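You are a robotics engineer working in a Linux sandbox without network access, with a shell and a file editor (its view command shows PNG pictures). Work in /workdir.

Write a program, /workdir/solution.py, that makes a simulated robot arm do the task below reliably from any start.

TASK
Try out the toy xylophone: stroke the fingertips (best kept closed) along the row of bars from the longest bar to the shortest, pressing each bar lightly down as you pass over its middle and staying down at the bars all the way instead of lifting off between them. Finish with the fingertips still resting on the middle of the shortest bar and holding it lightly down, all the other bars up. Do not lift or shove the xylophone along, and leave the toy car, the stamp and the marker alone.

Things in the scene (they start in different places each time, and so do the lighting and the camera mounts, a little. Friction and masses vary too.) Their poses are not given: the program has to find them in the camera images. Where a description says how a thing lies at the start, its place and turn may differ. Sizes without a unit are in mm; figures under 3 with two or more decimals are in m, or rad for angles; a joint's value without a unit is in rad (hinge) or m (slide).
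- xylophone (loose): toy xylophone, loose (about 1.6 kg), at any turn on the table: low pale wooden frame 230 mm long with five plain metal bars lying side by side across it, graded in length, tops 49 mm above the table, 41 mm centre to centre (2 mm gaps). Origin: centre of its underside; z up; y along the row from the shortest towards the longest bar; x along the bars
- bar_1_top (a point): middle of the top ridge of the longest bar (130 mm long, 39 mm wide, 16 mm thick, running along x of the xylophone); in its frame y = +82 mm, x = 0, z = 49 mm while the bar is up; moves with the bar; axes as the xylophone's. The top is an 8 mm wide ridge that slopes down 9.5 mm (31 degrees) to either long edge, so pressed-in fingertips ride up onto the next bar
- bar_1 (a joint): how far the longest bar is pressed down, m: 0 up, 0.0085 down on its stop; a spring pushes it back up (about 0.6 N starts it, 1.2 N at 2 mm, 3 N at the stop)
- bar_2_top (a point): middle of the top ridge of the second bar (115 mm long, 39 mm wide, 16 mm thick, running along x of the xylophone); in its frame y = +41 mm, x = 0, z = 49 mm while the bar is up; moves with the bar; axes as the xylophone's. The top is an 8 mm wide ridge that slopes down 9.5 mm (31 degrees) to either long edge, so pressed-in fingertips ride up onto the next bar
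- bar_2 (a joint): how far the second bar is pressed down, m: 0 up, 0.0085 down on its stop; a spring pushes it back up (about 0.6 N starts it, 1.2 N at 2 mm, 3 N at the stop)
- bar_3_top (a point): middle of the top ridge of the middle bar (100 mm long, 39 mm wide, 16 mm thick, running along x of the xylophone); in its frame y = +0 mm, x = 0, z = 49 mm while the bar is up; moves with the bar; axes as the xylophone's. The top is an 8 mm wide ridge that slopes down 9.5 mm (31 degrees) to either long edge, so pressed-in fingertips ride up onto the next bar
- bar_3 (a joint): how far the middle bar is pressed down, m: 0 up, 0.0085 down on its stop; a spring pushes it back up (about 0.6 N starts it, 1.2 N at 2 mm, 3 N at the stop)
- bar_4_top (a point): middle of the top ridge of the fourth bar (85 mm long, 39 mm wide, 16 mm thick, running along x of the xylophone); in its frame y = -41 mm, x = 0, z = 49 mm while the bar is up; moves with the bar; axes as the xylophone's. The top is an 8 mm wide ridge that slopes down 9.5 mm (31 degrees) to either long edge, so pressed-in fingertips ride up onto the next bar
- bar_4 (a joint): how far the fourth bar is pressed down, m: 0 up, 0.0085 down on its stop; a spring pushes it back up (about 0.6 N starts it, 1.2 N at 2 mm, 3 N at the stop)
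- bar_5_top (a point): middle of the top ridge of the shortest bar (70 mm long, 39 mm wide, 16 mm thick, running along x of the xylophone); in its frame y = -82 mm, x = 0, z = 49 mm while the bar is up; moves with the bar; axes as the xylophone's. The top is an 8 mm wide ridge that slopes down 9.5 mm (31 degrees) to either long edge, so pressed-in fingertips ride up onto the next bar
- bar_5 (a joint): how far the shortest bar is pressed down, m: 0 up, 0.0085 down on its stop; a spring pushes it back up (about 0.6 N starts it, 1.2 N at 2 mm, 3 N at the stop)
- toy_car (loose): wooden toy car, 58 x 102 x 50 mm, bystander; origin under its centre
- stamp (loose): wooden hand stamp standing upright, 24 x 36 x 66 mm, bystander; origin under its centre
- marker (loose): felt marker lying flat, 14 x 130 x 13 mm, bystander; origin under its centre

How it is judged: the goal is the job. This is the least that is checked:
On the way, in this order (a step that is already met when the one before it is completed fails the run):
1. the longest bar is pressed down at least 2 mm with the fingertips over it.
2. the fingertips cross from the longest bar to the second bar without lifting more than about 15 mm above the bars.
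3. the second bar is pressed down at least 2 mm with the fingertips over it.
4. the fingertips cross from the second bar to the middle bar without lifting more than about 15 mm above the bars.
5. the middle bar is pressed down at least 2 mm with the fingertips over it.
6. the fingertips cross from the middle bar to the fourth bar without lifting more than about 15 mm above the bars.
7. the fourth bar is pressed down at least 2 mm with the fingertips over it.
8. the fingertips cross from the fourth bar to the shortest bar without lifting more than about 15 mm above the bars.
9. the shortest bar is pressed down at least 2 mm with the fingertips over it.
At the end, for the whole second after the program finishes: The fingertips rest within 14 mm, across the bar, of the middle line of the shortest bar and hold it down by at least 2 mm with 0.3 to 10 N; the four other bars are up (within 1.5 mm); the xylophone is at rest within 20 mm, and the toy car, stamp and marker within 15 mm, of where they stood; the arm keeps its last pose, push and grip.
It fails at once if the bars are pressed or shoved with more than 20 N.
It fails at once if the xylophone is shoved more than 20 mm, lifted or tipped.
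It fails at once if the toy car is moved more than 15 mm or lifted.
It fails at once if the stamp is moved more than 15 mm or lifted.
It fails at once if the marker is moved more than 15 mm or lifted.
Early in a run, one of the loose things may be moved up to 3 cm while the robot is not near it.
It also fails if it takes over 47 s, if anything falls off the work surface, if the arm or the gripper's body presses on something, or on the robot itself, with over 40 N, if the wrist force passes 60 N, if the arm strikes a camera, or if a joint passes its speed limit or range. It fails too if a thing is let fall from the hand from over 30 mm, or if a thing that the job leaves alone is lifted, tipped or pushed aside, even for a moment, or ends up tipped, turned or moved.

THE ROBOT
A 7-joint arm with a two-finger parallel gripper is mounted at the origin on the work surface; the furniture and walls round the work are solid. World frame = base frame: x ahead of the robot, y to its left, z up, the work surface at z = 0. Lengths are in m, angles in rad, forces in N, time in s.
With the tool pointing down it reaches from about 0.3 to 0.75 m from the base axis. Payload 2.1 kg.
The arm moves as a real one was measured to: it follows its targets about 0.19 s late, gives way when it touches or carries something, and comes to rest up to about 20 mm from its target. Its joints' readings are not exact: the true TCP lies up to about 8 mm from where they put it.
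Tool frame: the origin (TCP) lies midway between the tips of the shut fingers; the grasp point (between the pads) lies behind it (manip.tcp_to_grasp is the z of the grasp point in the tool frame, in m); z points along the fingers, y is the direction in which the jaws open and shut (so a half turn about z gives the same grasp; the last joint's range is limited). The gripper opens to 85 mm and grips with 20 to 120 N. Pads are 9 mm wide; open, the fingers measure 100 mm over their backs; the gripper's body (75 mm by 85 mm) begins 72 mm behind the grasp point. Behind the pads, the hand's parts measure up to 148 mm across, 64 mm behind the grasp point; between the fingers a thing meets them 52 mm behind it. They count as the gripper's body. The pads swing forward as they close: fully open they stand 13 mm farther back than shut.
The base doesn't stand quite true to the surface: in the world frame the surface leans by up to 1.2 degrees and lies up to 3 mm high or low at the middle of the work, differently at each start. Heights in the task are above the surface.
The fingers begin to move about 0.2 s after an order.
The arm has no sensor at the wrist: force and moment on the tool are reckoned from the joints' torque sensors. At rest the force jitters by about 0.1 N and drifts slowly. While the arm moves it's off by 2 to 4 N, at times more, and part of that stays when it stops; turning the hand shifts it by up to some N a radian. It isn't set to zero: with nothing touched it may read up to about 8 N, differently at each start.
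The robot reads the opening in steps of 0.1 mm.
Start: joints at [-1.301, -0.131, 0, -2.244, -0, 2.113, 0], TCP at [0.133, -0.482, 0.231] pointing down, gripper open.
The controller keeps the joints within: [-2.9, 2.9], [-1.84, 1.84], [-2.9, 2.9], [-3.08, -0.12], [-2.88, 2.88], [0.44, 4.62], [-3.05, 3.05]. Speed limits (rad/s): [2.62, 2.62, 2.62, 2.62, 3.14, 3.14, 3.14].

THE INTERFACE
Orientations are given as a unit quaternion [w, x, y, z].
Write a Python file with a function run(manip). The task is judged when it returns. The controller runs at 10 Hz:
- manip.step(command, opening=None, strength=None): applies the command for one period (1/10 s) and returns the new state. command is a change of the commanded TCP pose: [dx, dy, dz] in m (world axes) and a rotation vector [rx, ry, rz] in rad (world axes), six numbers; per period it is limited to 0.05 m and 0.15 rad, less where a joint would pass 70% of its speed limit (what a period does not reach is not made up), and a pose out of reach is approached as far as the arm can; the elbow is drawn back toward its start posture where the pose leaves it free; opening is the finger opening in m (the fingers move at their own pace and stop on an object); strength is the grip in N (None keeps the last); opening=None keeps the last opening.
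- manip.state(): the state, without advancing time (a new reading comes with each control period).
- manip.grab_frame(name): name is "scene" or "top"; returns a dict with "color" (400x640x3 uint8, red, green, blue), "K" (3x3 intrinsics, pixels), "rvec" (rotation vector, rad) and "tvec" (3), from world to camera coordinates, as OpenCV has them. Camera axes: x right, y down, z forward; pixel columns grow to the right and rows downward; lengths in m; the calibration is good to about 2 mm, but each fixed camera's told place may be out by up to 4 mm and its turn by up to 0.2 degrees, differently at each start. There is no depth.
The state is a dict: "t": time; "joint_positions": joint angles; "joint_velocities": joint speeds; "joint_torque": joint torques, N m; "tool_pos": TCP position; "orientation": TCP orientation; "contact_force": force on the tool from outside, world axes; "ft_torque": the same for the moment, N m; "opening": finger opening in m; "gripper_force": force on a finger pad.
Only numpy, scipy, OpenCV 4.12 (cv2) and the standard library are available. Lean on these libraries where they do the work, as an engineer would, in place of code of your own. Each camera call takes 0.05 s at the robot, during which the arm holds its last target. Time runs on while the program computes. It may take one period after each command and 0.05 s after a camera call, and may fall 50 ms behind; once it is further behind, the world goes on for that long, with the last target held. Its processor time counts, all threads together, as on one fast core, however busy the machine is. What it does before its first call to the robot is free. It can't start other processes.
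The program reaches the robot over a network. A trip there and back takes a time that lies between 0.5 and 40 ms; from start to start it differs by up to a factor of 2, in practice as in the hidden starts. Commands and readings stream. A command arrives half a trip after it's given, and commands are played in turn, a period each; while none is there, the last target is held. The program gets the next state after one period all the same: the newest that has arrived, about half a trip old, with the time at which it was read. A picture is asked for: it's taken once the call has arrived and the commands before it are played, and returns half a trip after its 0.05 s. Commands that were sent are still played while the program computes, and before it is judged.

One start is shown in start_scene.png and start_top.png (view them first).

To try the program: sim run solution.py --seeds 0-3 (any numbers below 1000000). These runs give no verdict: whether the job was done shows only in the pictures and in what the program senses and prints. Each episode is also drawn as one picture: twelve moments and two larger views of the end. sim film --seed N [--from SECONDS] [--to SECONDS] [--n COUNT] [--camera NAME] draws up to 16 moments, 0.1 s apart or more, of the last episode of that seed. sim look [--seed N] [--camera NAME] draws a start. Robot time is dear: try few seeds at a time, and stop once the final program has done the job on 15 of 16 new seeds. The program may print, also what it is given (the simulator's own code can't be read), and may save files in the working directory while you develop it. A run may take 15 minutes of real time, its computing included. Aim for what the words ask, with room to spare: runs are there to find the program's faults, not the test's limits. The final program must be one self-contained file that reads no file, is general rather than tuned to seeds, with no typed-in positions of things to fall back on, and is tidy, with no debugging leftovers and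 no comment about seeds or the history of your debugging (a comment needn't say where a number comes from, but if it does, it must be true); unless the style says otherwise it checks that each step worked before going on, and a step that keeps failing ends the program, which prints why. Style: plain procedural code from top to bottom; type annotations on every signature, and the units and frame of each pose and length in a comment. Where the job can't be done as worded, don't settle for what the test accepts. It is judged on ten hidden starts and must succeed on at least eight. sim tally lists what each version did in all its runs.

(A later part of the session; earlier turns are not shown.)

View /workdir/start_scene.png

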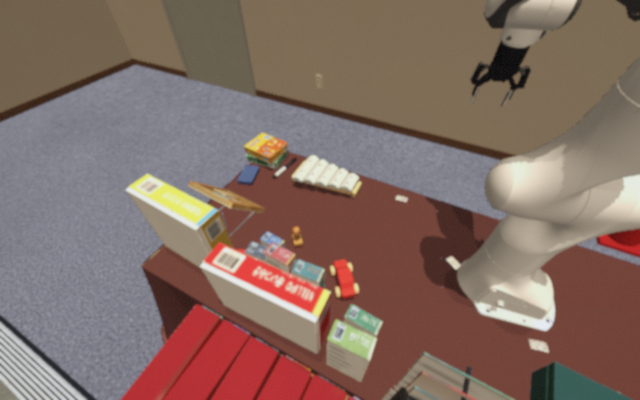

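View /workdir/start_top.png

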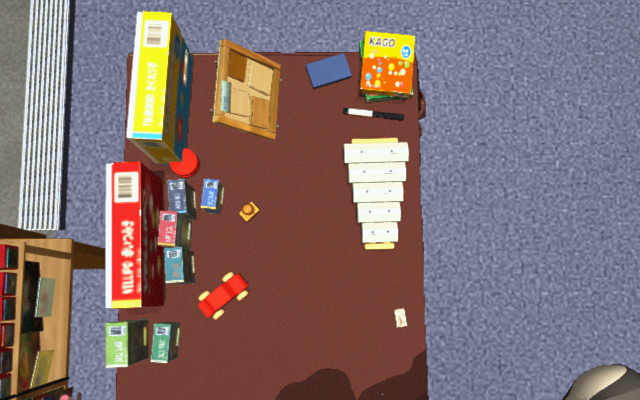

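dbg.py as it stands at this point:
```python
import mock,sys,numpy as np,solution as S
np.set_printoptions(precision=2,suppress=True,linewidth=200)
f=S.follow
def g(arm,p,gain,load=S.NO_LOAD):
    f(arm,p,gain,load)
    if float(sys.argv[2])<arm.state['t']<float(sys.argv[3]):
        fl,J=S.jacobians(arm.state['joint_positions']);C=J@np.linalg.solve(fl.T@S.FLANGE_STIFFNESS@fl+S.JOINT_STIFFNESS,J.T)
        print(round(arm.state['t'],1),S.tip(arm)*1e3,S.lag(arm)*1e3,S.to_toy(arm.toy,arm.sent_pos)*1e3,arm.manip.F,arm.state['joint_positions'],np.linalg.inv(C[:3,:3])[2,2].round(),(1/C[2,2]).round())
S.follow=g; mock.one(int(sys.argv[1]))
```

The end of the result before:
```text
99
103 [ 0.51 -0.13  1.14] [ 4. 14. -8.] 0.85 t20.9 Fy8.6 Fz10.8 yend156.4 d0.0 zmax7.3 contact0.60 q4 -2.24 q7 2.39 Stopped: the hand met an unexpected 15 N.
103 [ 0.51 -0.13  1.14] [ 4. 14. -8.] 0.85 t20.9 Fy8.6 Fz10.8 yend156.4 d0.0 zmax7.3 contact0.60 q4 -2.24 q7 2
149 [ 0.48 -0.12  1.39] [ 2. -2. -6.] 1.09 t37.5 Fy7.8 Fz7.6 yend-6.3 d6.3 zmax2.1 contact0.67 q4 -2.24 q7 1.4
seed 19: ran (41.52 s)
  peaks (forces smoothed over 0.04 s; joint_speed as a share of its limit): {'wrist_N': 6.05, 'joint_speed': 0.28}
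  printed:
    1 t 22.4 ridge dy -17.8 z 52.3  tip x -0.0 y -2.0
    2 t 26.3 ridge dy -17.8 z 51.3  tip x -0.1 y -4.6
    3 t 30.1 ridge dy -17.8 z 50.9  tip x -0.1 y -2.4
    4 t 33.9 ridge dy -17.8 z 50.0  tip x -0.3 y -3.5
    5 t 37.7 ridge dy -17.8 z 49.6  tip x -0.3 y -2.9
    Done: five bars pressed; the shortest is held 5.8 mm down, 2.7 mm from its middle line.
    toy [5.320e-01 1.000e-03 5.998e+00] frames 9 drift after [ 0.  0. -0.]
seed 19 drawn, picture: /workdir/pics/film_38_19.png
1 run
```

```bash
cd /workdir; python3 dbg.py 103 16 20.5 | cut -c1-170
```

```text
103 [ 0.51 -0.13  1.14] [ 4. 14. -8.] 0.85 t36.7 Fy9.7 Fz10.8 yend-1.4 d8.0 zmax0.3 contact0.70 q4 -2.24 q7 2.39 16.1 [ 2.45 75.25 27.99] [-2.45  0.75 -8.49] [ 4.77 69.16
16.2 [ 2.45 75.22 27.95] [-2.45  0.78  0.04] [-3.39 80.92 35.15] [1.07 2.71 7.34] [-0.27  0.09 -0.04 -2.75 -0.67  3.1   2.36] 865.0 560.0
16.3 [ 2.55 75.35 28.83] [-2.55  0.65 -0.84] [-3.4  80.86 37.29] [0.22 2.34 4.65] [-0.28  0.08 -0.02 -2.75 -0.63  3.09  2.33] 866.0 562.0
16.4 [ 2.38 75.58 31.68] [-2.38  0.38 -2.93] [-3.38 80.78 40.39] [0.76 2.23 2.98] [-0.3   0.07  0.01 -2.76 -0.58  3.08  2.28] 870.0 562.0
16.5 [ 1.55 75.25 34.56] [-1.55  0.61 -3.66] [-3.42 80.69 43.8 ] [0.3  0.18 1.18] [-0.32  0.06  0.04 -2.76 -0.54  3.07  2.25] 872.0 561.0
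16.6 [-0.18 74.52 36.88] [ 0.18  1.18 -2.88] [-3.43 80.6  46.86] [0. 0. 0.] [-0.32  0.05  0.04 -2.76 -0.51  3.06  2.22] 871.0 560.0
16.7 [-2.08 74.37 38.6 ] [ 2.08  1.17 -1.17] [-3.38 80.57 48.98] [0. 0. 0.] [-0.32  0.05  0.05 -2.76 -0.48  3.05  2.19] 870.0 560.0
16.8 [-3.48 74.15 40.48] [3.48 1.24 0.05] [-2.94 80.31 49.77] [0. 0. 0.] [-0.32  0.04  0.05 -2.76 -0.46  3.05  2.17] 869.0 559.0
16.9 [-4.02 73.82 42.19] [4.02 1.46 0.49] [ 2.57 78.99 49.8 ] [0. 0. 0.] [-0.32  0.03  0.05 -2.77 -0.45  3.04  2.16] 868.0 558.0
17.0 [-3.47 74.19 42.91] [3.47 1.06 0.53] [ 3.79 80.21 50.26] [0. 0. 0.] [-0.32  0.03  0.05 -2.77 -0.45  3.04  2.16] 869.0 557.0
17.1 [-2.62 75.5  42.85] [2.62 0.1  0.59] [ 4.35 81.9  50.37] [0. 0. 0.] [-0.32  0.03  0.05 -2.77 -0.45  3.04  2.17] 873.0 558.0
17.2 [-2.12 77.22 42.65] [ 2.12 -0.6   0.79] [ 4.65 83.9  50.48] [0. 0. 0.] [-0.32  0.02  0.05 -2.77 -0.45  3.04  2.17] 878.0 560.0
17.3 [-2.06 79.16 42.53] [ 2.06 -0.94  0.91] [ 5.   86.11 50.64] [0. 0. 0.] [-0.32  0.02  0.05 -2.78 -0.46  3.04  2.18] 884.0 562.0
17.4 [-2.   81.22 42.56] [ 2.   -0.93  0.88] [ 5.44 88.38 50.83] [0. 0. 0.] [-0.32  0.02  0.05 -2.78 -0.47  3.04  2.19] 891.0 564.0
17.5 [-1.88 83.36 42.69] [ 1.88 -0.72  0.74] [ 5.87 90.56 51.  ] [0. 0. 0.] [-0.32  0.01  0.05 -2.79 -0.47  3.05  2.19] 898.0 566.0
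17.6 [-1.75 85.54 42.87] [ 1.75 -0.44  0.57] [ 6.24 92.48 51.15] [0. 0. 0.] [-0.32  0.01  0.05 -2.8  -0.48  3.05  2.2 ] 905.0 567.0
17.7 [-1.53 87.67 43.05] [ 1.53 -0.21  0.39] [ 6.55 94.01 51.27] [0. 0. 0.] [-0.32  0.    0.05 -2.8  -0.48  3.05  2.2 ] 912.0 569.0
17.8 [-1.18 89.58 43.22] [ 1.18 -0.06  0.21] [ 6.67 95.07 51.33] [0. 0. 0.] [-0.32 -0.    0.05 -2.81 -0.48  3.05  2.21] 919.0 571.0
17.9 [-0.83 91.14 43.38] [ 0.83 -0.01  0.06] [ 6.28 95.56 50.92] [0. 0. 0.] [-0.32 -0.01  0.05 -2.81 -0.49  3.05  2.21] 924.0 572.0
18.0 [-0.52 91.9  43.42] [0.52 0.25 0.02] [ 5.46 84.49 43.14] [0. 0. 0.] [-0.32 -0.01  0.05 -2.82 -0.49  3.05  2.21] 927.0 572.0
18.1 [ 0.04 92.01 43.46] [-0.04  0.49 -0.02] [ 5.56 84.53 42.24] [0. 0. 0.] [-0.32 -0.01  0.05 -2.82 -0.5   3.05  2.22] 927.0 572.0
18.2 [ 0.94 92.21 43.35] [-0.94  0.29 -0.81] [ 5.58 84.59 41.35] [0. 0. 0.] [-0.32 -0.01  0.05 -2.82 -0.51  3.05  2.23] 928.0 572.0
18.3 [ 1.74 92.65 42.79] [-1.74 -0.15 -1.15] [ 5.5  84.62 40.45] [0. 0. 0.] [-0.32 -0.01  0.05 -2.82 -0.52  3.06  2.24] 929.0 572.0
18.4 [ 2.02 93.08 41.93] [-2.02 -0.58 -1.2 ] [ 5.33 84.61 39.55] [0. 0. 0.] [-0.32 -0.    0.05 -2.82 -0.53  3.06  2.25] 931.0 573.0
18.5 [ 1.91 93.06 41.34] [-1.91 -0.56 -1.51] [ 5.13 84.57 38.64] [0.2  0.4  0.77] [-0.32 -0.    0.05 -2.82 -0.54  3.06  2.26] 931.0 573.0
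18.6 [ 1.63 93.07 40.81] [-1.63 -0.57 -1.87] [ 4.95 84.55 37.74] [0.23 0.39 0.93] [-0.32  0.    0.05 -2.82 -0.55  3.07  2.26] 931.0 573.0
18.7 [ 1.33 93.07 40.23] [-1.33 -0.57 -2.19] [ 4.81 84.52 36.84] [0.28 0.48 1.09] [-0.32  0.    0.04 -2.81 -0.56  3.07  2.27] 931.0 574.0
18.8 [ 1.07 93.06 39.58] [-1.07 -0.56 -2.44] [ 4.72 84.51 35.94] [0.33 0.6  1.28] [-0.32  0.01  0.04 -2.81 -0.57  3.07  2.28] 931.0 574.0
18.9 [ 0.86 93.05 38.89] [-0.86 -0.55 -2.65] [ 4.68 84.5  35.04] [0.38 0.73 1.48] [-0.32  0.01  0.04 -2.81 -0.58  3.07  2.28] 931.0 574.0
19.0 [ 0.71 93.05 38.18] [-0.71 -0.55 -2.84] [ 4.71 84.5  34.13] [0.43 0.86 1.69] [-0.32  0.01  0.03 -2.81 -0.59  3.08  2.29] 931.0 575.0
19.1 [ 0.6  93.04 37.48] [-0.6  -0.54 -3.05] [ 4.85 84.53 33.23] [0.48 0.98 1.89] [-0.32  0.02  0.03 -2.81 -0.6   3.08  2.3 ] 931.0 575.0
19.2 [ 0.55 93.04 36.8 ] [-0.55 -0.54 -3.26] [ 5.15 84.59 32.33] [0.53 1.09 2.09] [-0.32  0.02  0.03 -2.81 -0.61  3.08  2.31] 931.0 575.0
19.3 [ 0.55 93.03 36.12] [-0.55 -0.53 -3.48] [ 5.64 84.7  31.43] [0.5  1.17 2.29] [-0.32  0.02  0.03 -2.81 -0.62  3.08  2.32] 930.0 576.0
19.4 [ 0.56 93.03 35.45] [-0.56 -0.53 -3.71] [ 6.33 84.84 30.53] [0.42 1.24 2.48] [-0.32  0.02  0.02 -2.81 -0.63  3.08  2.32] 930.0 576.0
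19.5 [ 0.57 93.03 34.79] [-0.57 -0.53 -3.95] [ 7.08 85.   29.64] [0.29 1.3  2.67] [-0.32  0.03  0.02 -2.81 -0.64  3.09  2.33] 930.0 576.0
19.6 [ 0.59 93.03 34.13] [-0.59 -0.53 -4.19] [ 7.73 85.13 28.74] [0.07 1.33 2.86] [-0.32  0.03  0.02 -2.8  -0.65  3.09  2.34] 930.0 577.0
19.7 [ 0.61 93.03 33.48] [-0.61 -0.53 -4.44] [ 8.19 85.22 27.84] [-0.17  1.37  3.05] [-0.32  0.03  0.02 -2.8  -0.66  3.09  2.35] 929.0 577.0
19.8 [ 0.63 92.9  33.35] [-0.63 -0.4  -5.22] [ 8.45 85.26 26.93] [-0.37  2.79  5.52] [-0.32  0.03  0.01 -2.8  -0.67  3.09  2.36] 928.0 577.0
19.9 [ 0.65 92.94 33.38] [-0.65 -0.44 -0.02] [-0.55 94.3  40.9 ] [-0.61  2.3   4.91] [-0.31  0.03  0.01 -2.8  -0.67  3.09  2.36] 928.0 577.0
20.0 [ 0.74 92.94 33.45] [-0.74 -0.44 -0.09] [ 2.52 83.19 33.33] [-0.88  3.45  3.48] [-0.32  0.03  0.02 -2.8  -0.62  3.08  2.33] 928.0 579.0
20.1 [ 0.84 92.74 33.3 ] [-0.84 -1.74  2.36] [ 2.7  81.77 33.44] [0.14 6.71 7.87] [-0.32  0.03  0.04 -2.8  -0.58  3.07  2.29] 928.0 581.0
20.2 [ 0.94 92.68 33.23] [-0.94 -3.18  2.48] [ 2.75 80.33 33.91] [-0.81  7.35  9.12] [-0.32  0.03  0.04 -2.8  -0.56  3.07  2.27] 929.0 582.0
20.3 [ 0.97 92.63 33.21] [-0.97 -4.63  2.55] [ 2.63 79.43 34.05] [-1.03  7.86 10.02] [-0.32  0.03  0.05 -2.8  -0.55  3.07  2.26] 929.0 583.0
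20.4 [ 0.95 92.58 33.2 ] [-0.95 -6.08  2.61] [ 2.26 80.53 33.32] [-0.82  8.5  10.81] [-0.32  0.03  0.05 -2.8  -0.55  3.06  2.26] 928.0 583.0
Done: five bars pressed; the shortest is held 7.9 mm down, 1.3 mm from its middle line.
```

```bash
cd /workdir; awk 'length>100' solution.py; md5sum solution.py; sim run solution.py --seeds 1000-1003; sim run solution.py --seeds 1004-1007
```

```text
d9dd586c0c0da81a6730378216256fcc  solution.py
seed 1000: ran (37.83 s)
  peaks (forces smoothed over 0.04 s; joint_speed as a share of its limit): {'wrist_N': 5.03, 'joint_speed': 0.29}
  printed:
    Done: five bars pressed; the shortest is held 5.5 mm down, 3.1 mm from its middle line.
seed 1001: ran (35.85 s, 0.1 s of it while the program computed)
  peaks (forces smoothed over 0.04 s; joint_speed as a share of its limit): {'wrist_N': 6.36, 'joint_speed': 0.12}
  printed:
    Done: five bars pressed; the shortest is held 7.4 mm down, 2.3 mm from its middle line.
seed 1002: ran (35.82 s, 0.07 s of it while the program computed)
  peaks (forces smoothed over 0.04 s; joint_speed as a share of its limit): {'wrist_N': 5.75, 'joint_speed': 0.31}
  printed:
    Done: five bars pressed; the shortest is held 5.9 mm down, 3.2 mm from its middle line.
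seed 1003: ran (35.02 s, 0.07 s of it while the program computed)
  peaks (forces smoothed over 0.04 s; joint_speed as a share of its limit): {'wrist_N': 7.79, 'joint_speed': 0.28}
  printed:
    Done: five bars pressed; the shortest is held 7.1 mm down, 2.1 mm from its middle line.
seed 1000 drawn, picture: /workdir/pics/film_42_1000.png
seed 1001 drawn, picture: /workdir/pics/film_42_1001.png
seed 1002 drawn, picture: /workdir/pics/film_42_1002.png
seed 1003 drawn, picture: /workdir/pics/film_42_1003.png
4 run
seed 1004: ran (35.38 s)
  peaks (forces smoothed over 0.04 s; joint_speed as a share of its limit): {'wrist_N': 6.33, 'joint_speed': 0.33}
  printed:
    Done: five bars pressed; the shortest is held 6.6 mm down, 4.1 mm from its middle line.
seed 1005: ran (35.65 s)
  peaks (forces smoothed over 0.04 s; joint_speed as a share of its limit): {'wrist_N': 7.39, 'joint_speed': 0.25}
  printed:
    Done: five bars pressed; the shortest is held 6.9 mm down, 3.2 mm from its middle line.
seed 1006: ran (36.74 s)
  peaks (forces smoothed over 0.04 s; joint_speed as a share of its limit): {'wrist_N': 4.91, 'joint_speed': 0.26}
  printed:
    Done: five bars pressed; the shortest is held 5.8 mm down, 4.1 mm from its middle line.
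seed 1007: ran (36.75 s)
  peaks (forces smoothed over 0.04 s; joint_speed as a share of its limit): {'wrist_N': 5.05, 'joint_speed': 0.27}
  printed:
    Done: five bars pressed; the shortest is held 5.8 mm down, 4.1 mm from its middle line.
seed 1004 drawn, picture: /workdir/pics/film_46_1004.png
seed 1005 drawn, picture: /workdir/pics/film_46_1005.png
seed 1006 drawn, picture: /workdir/pics/film_46_1006.png
seed 1007 drawn, picture: /workdir/pics/film_46_1007.png
4 run
```

```bash
cd /workdir; sim run solution.py --seeds 1008-1011 | grep -v drawn; sim run solution.py --seeds 1012-1015 | grep -v drawn; python3 - <<'E'
import cv2,glob,numpy as np
T=[];U=[]
for s in range(1000,1016):
    im=cv2.imread(glob.glob(f'pics/film_*_{s}.png')[0])
    a=cv2.resize(im[60:160,90:220],None,fx=1,fy=1); 
    e=cv2.resize(im[800:990,800:1030],None,fx=2,fy=2,interpolation=cv2.INTER_CUBIC); cv2.putText(e,str(s),(5,20),0,.7,(0,255,255),2); T.append(e)
    st=im[40:190,70:230]; en=im[490:640,970:1130]
    U.append(cv2.resize(np.hstack([st,en]),None,fx=1.5,fy=1.5,interpolation=cv2.INTER_CUBIC))
cv2.imwrite('m.png',np.vstack([np.hstack(T[i:i+4]) for i in range(0,16,4)]))
cv2.imwrite('m2.png',np.vstack([np.hstack(U[i:i+4]) for i in range(0,16,4)]))
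E
sim tally | tail -30
```

View /workdir/m.png

View /workdir/m2.png

```text
seed 1008: ran (36.14 s)
  peaks (forces smoothed over 0.04 s; joint_speed as a share of its limit): {'wrist_N': 5.67, 'joint_speed': 0.21}
  printed:
    Done: five bars pressed; the shortest is held 5.8 mm down, 2.5 mm from its middle line.
seed 1009: ran (36.95 s)
  peaks (forces smoothed over 0.04 s; joint_speed as a share of its limit): {'wrist_N': 5.31, 'joint_speed': 0.23}
  printed:
    Done: five bars pressed; the shortest is held 5.9 mm down, 2.6 mm from its middle line.
seed 1010: ran (35.94 s)
  peaks (forces smoothed over 0.04 s; joint_speed as a share of its limit): {'wrist_N': 5.14, 'joint_speed': 0.29}
  printed:
    Done: five bars pressed; the shortest is held 5.6 mm down, 2.6 mm from its middle line.
seed 1011: ran (37.19 s)
  peaks (forces smoothed over 0.04 s; joint_speed as a share of its limit): {'wrist_N': 5.1, 'joint_speed': 0.3}
  printed:
    Done: five bars pressed; the shortest is held 6.0 mm down, 3.7 mm from its middle line.
4 run
seed 1012: ran (35.15 s)
  peaks (forces smoothed over 0.04 s; joint_speed as a share of its limit): {'wrist_N': 7.92, 'joint_speed': 0.14}
  printed:
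    Done: five bars pressed; the shortest is held 6.8 mm down, 2.6 mm from its middle line.
seed 1013: ran (36.25 s)
  peaks (forces smoothed over 0.04 s; joint_speed as a share of its limit): {'wrist_N': 5.88, 'joint_speed': 0.29}
  printed:
    Done: five bars pressed; the shortest is held 6.7 mm down, 2.9 mm from its middle line.
seed 1014: ran (36.75 s)
  peaks (forces smoothed over 0.04 s; joint_speed as a share of its limit): {'wrist_N': 5.03, 'joint_speed': 0.23}
  printed:
    Done: five bars pressed; the shortest is held 6.0 mm down, 3.6 mm from its middle line.
seed 1015: ran (37.15 s)
  peaks (forces smoothed over 0.04 s; joint_speed as a share of its limit): {'wrist_N': 5.2, 'joint_speed': 0.3}
  printed:
    Done: five bars pressed; the shortest is held 5.8 mm down, 2.9 mm from its middle line.
4 run
versions 1-6: 11 runs
version 7, x_D.py: 1 runs, on seeds 0; peak wrist force 7 N, highest fall 0 mm, largest shift of a thing to be left alone 0 mm
version 8, x_E.py: 1 runs, on seeds 0; peak wrist force 8 N, highest fall 0 mm, largest shift of a thing to be left alone 0 mm
version 9, x_F.py: 1 runs, on seeds 0; peak wrist force 8 N, highest fall 0 mm, largest shift of a thing to be left alone 0 mm
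version 10, watch.py: 8 runs, on seeds 4-11; peak wrist force 0 N, highest fall 0 mm, largest shift of a thing to be left alone 0 mm
version 11, logged.py: 4 runs, on seeds 0-3; peak wrist force 10 N, highest fall 0 mm, largest shift of a thing to be left alone 0 mm
version 12, logged.py: 4 runs, on seeds 0,8,10,49; peak wrist force 10 N, highest fall 0 mm, largest shift of a thing to be left alone 0 mm
version 13, logged.py: 4 runs, on seeds 17,47,55,60; peak wrist force 6 N, highest fall 0 mm, largest shift of a thing to be left alone 0 mm
version 14, forced.py: 1 runs, on seeds 19; peak wrist force 5 N, highest fall 0 mm, largest shift of a thing to be left alone 0 mm
version 15, forced.py: 1 runs, on seeds 19; peak wrist force 6 N, highest fall 0 mm, largest shift of a thing to be left alone 0 mm
version 16, forced.py: 1 runs, on seeds 19; peak wrist force 6 N, highest fall 0 mm, largest shift of a thing to be left alone 0 mm
version 17, forced.py: 1 runs, on seeds 19; peak wrist force 6 N, highest fall 0 mm, largest shift of a thing to be left alone 0 mm
version 18, solution.py as it stands: 16 runs, on seeds 1000-1015; peak wrist force 8 N, highest fall 0 mm, largest shift of a thing to be left alone 0 mm
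```

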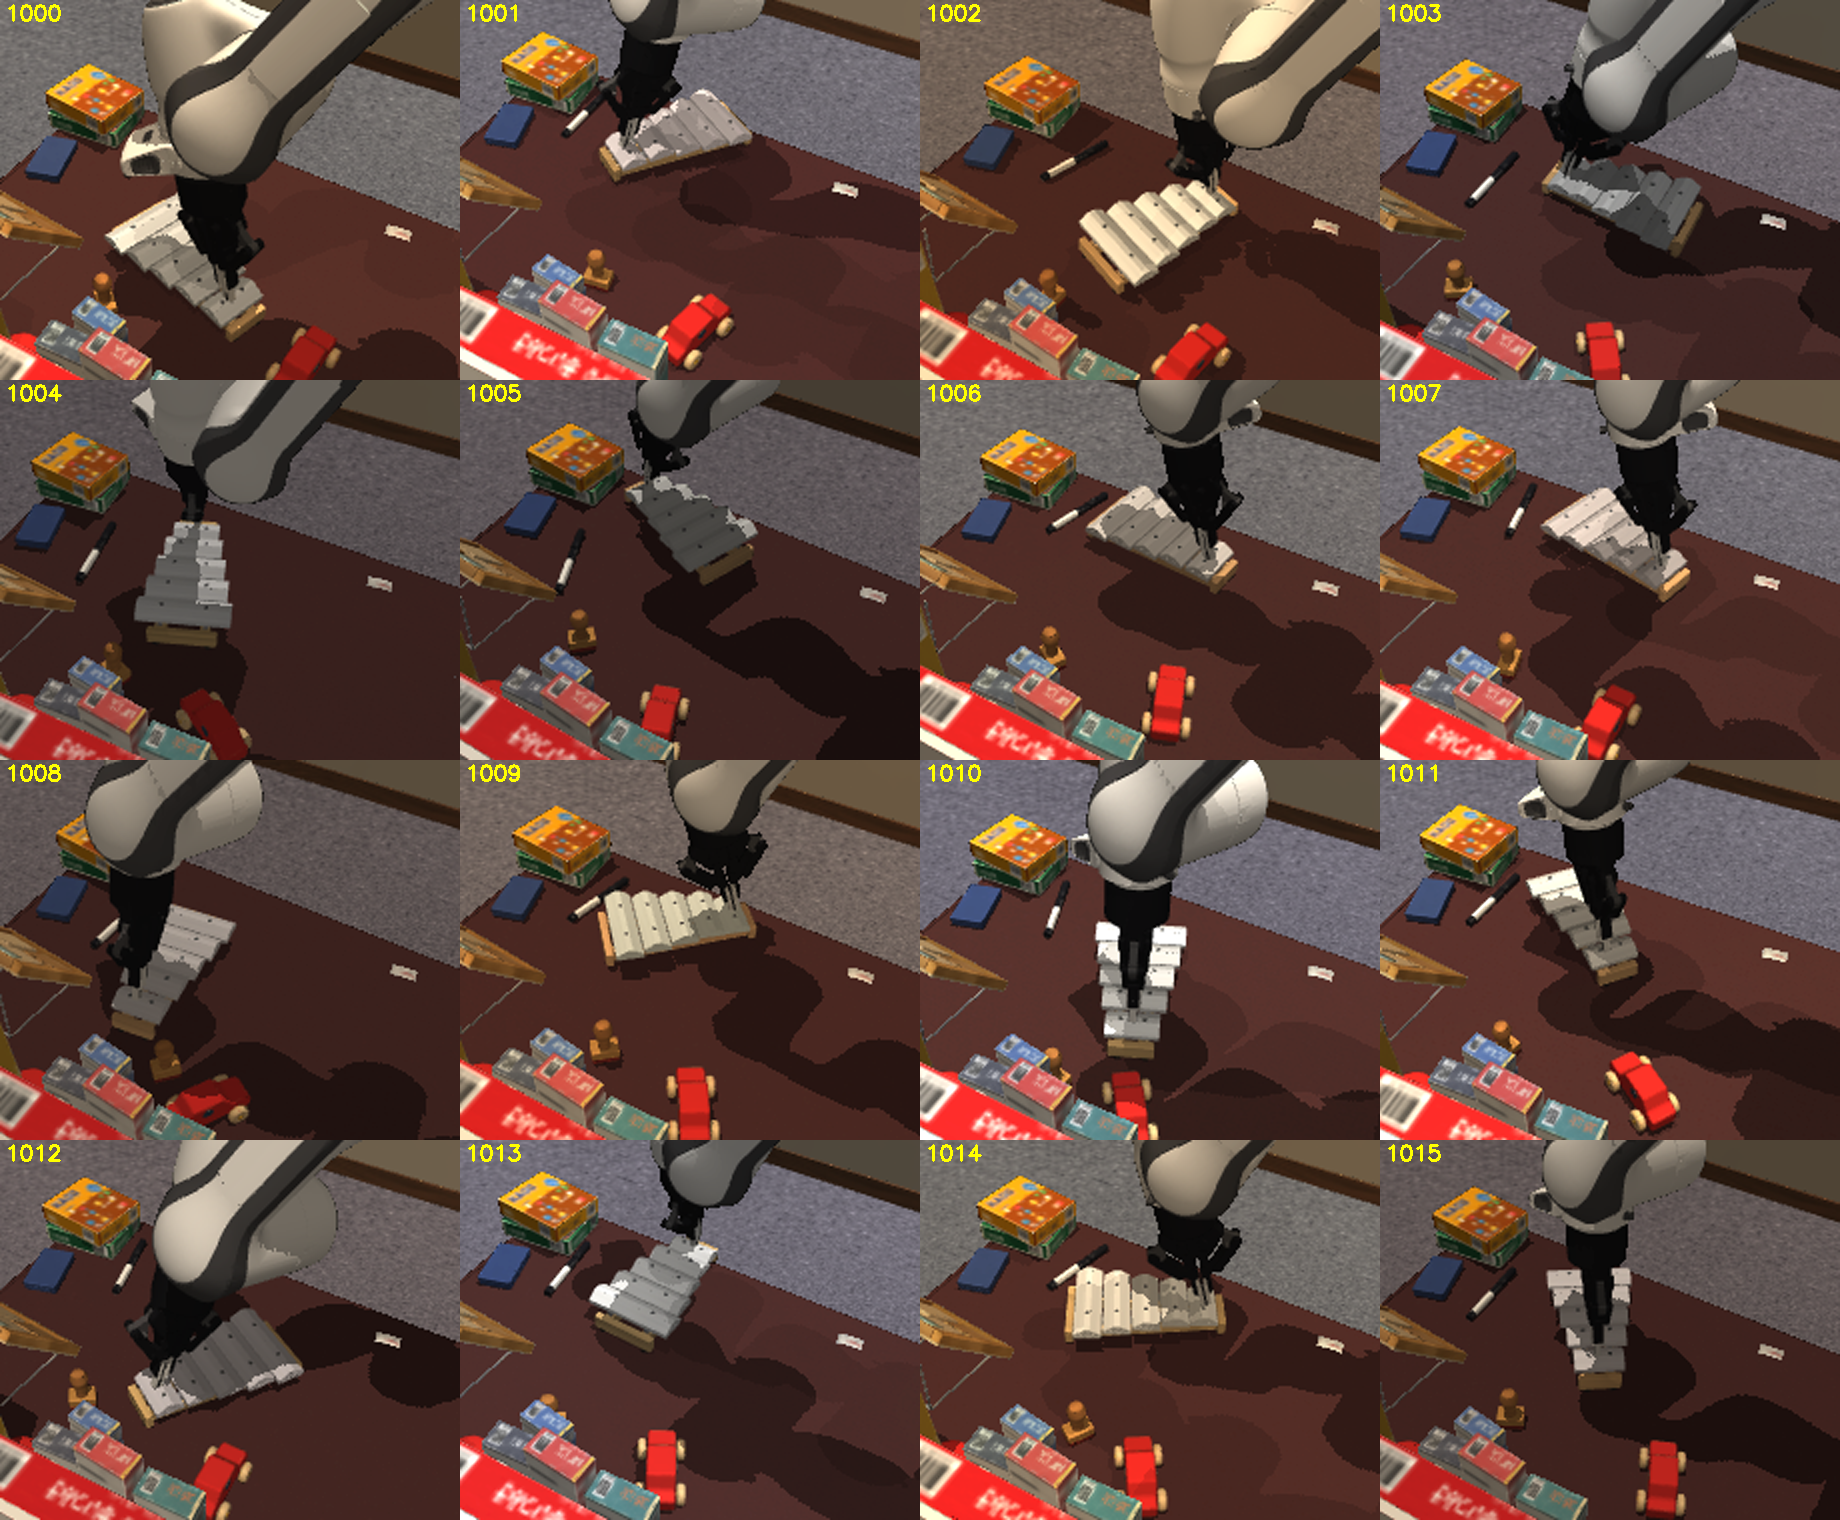

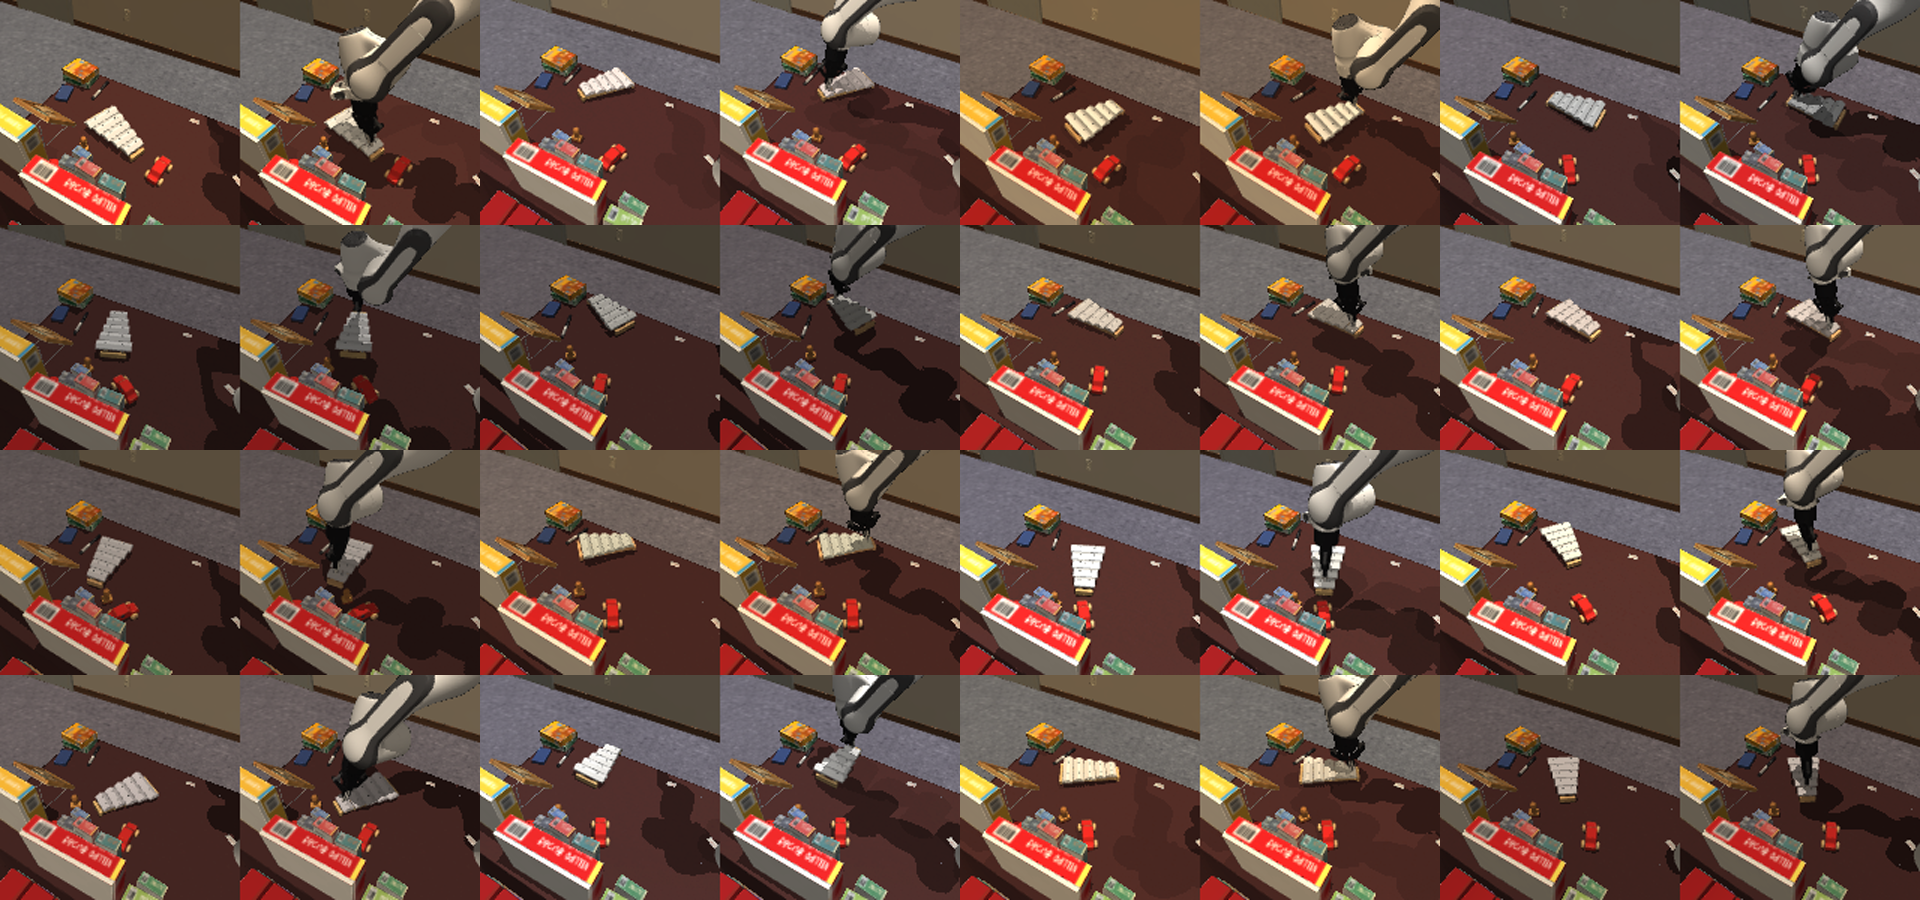

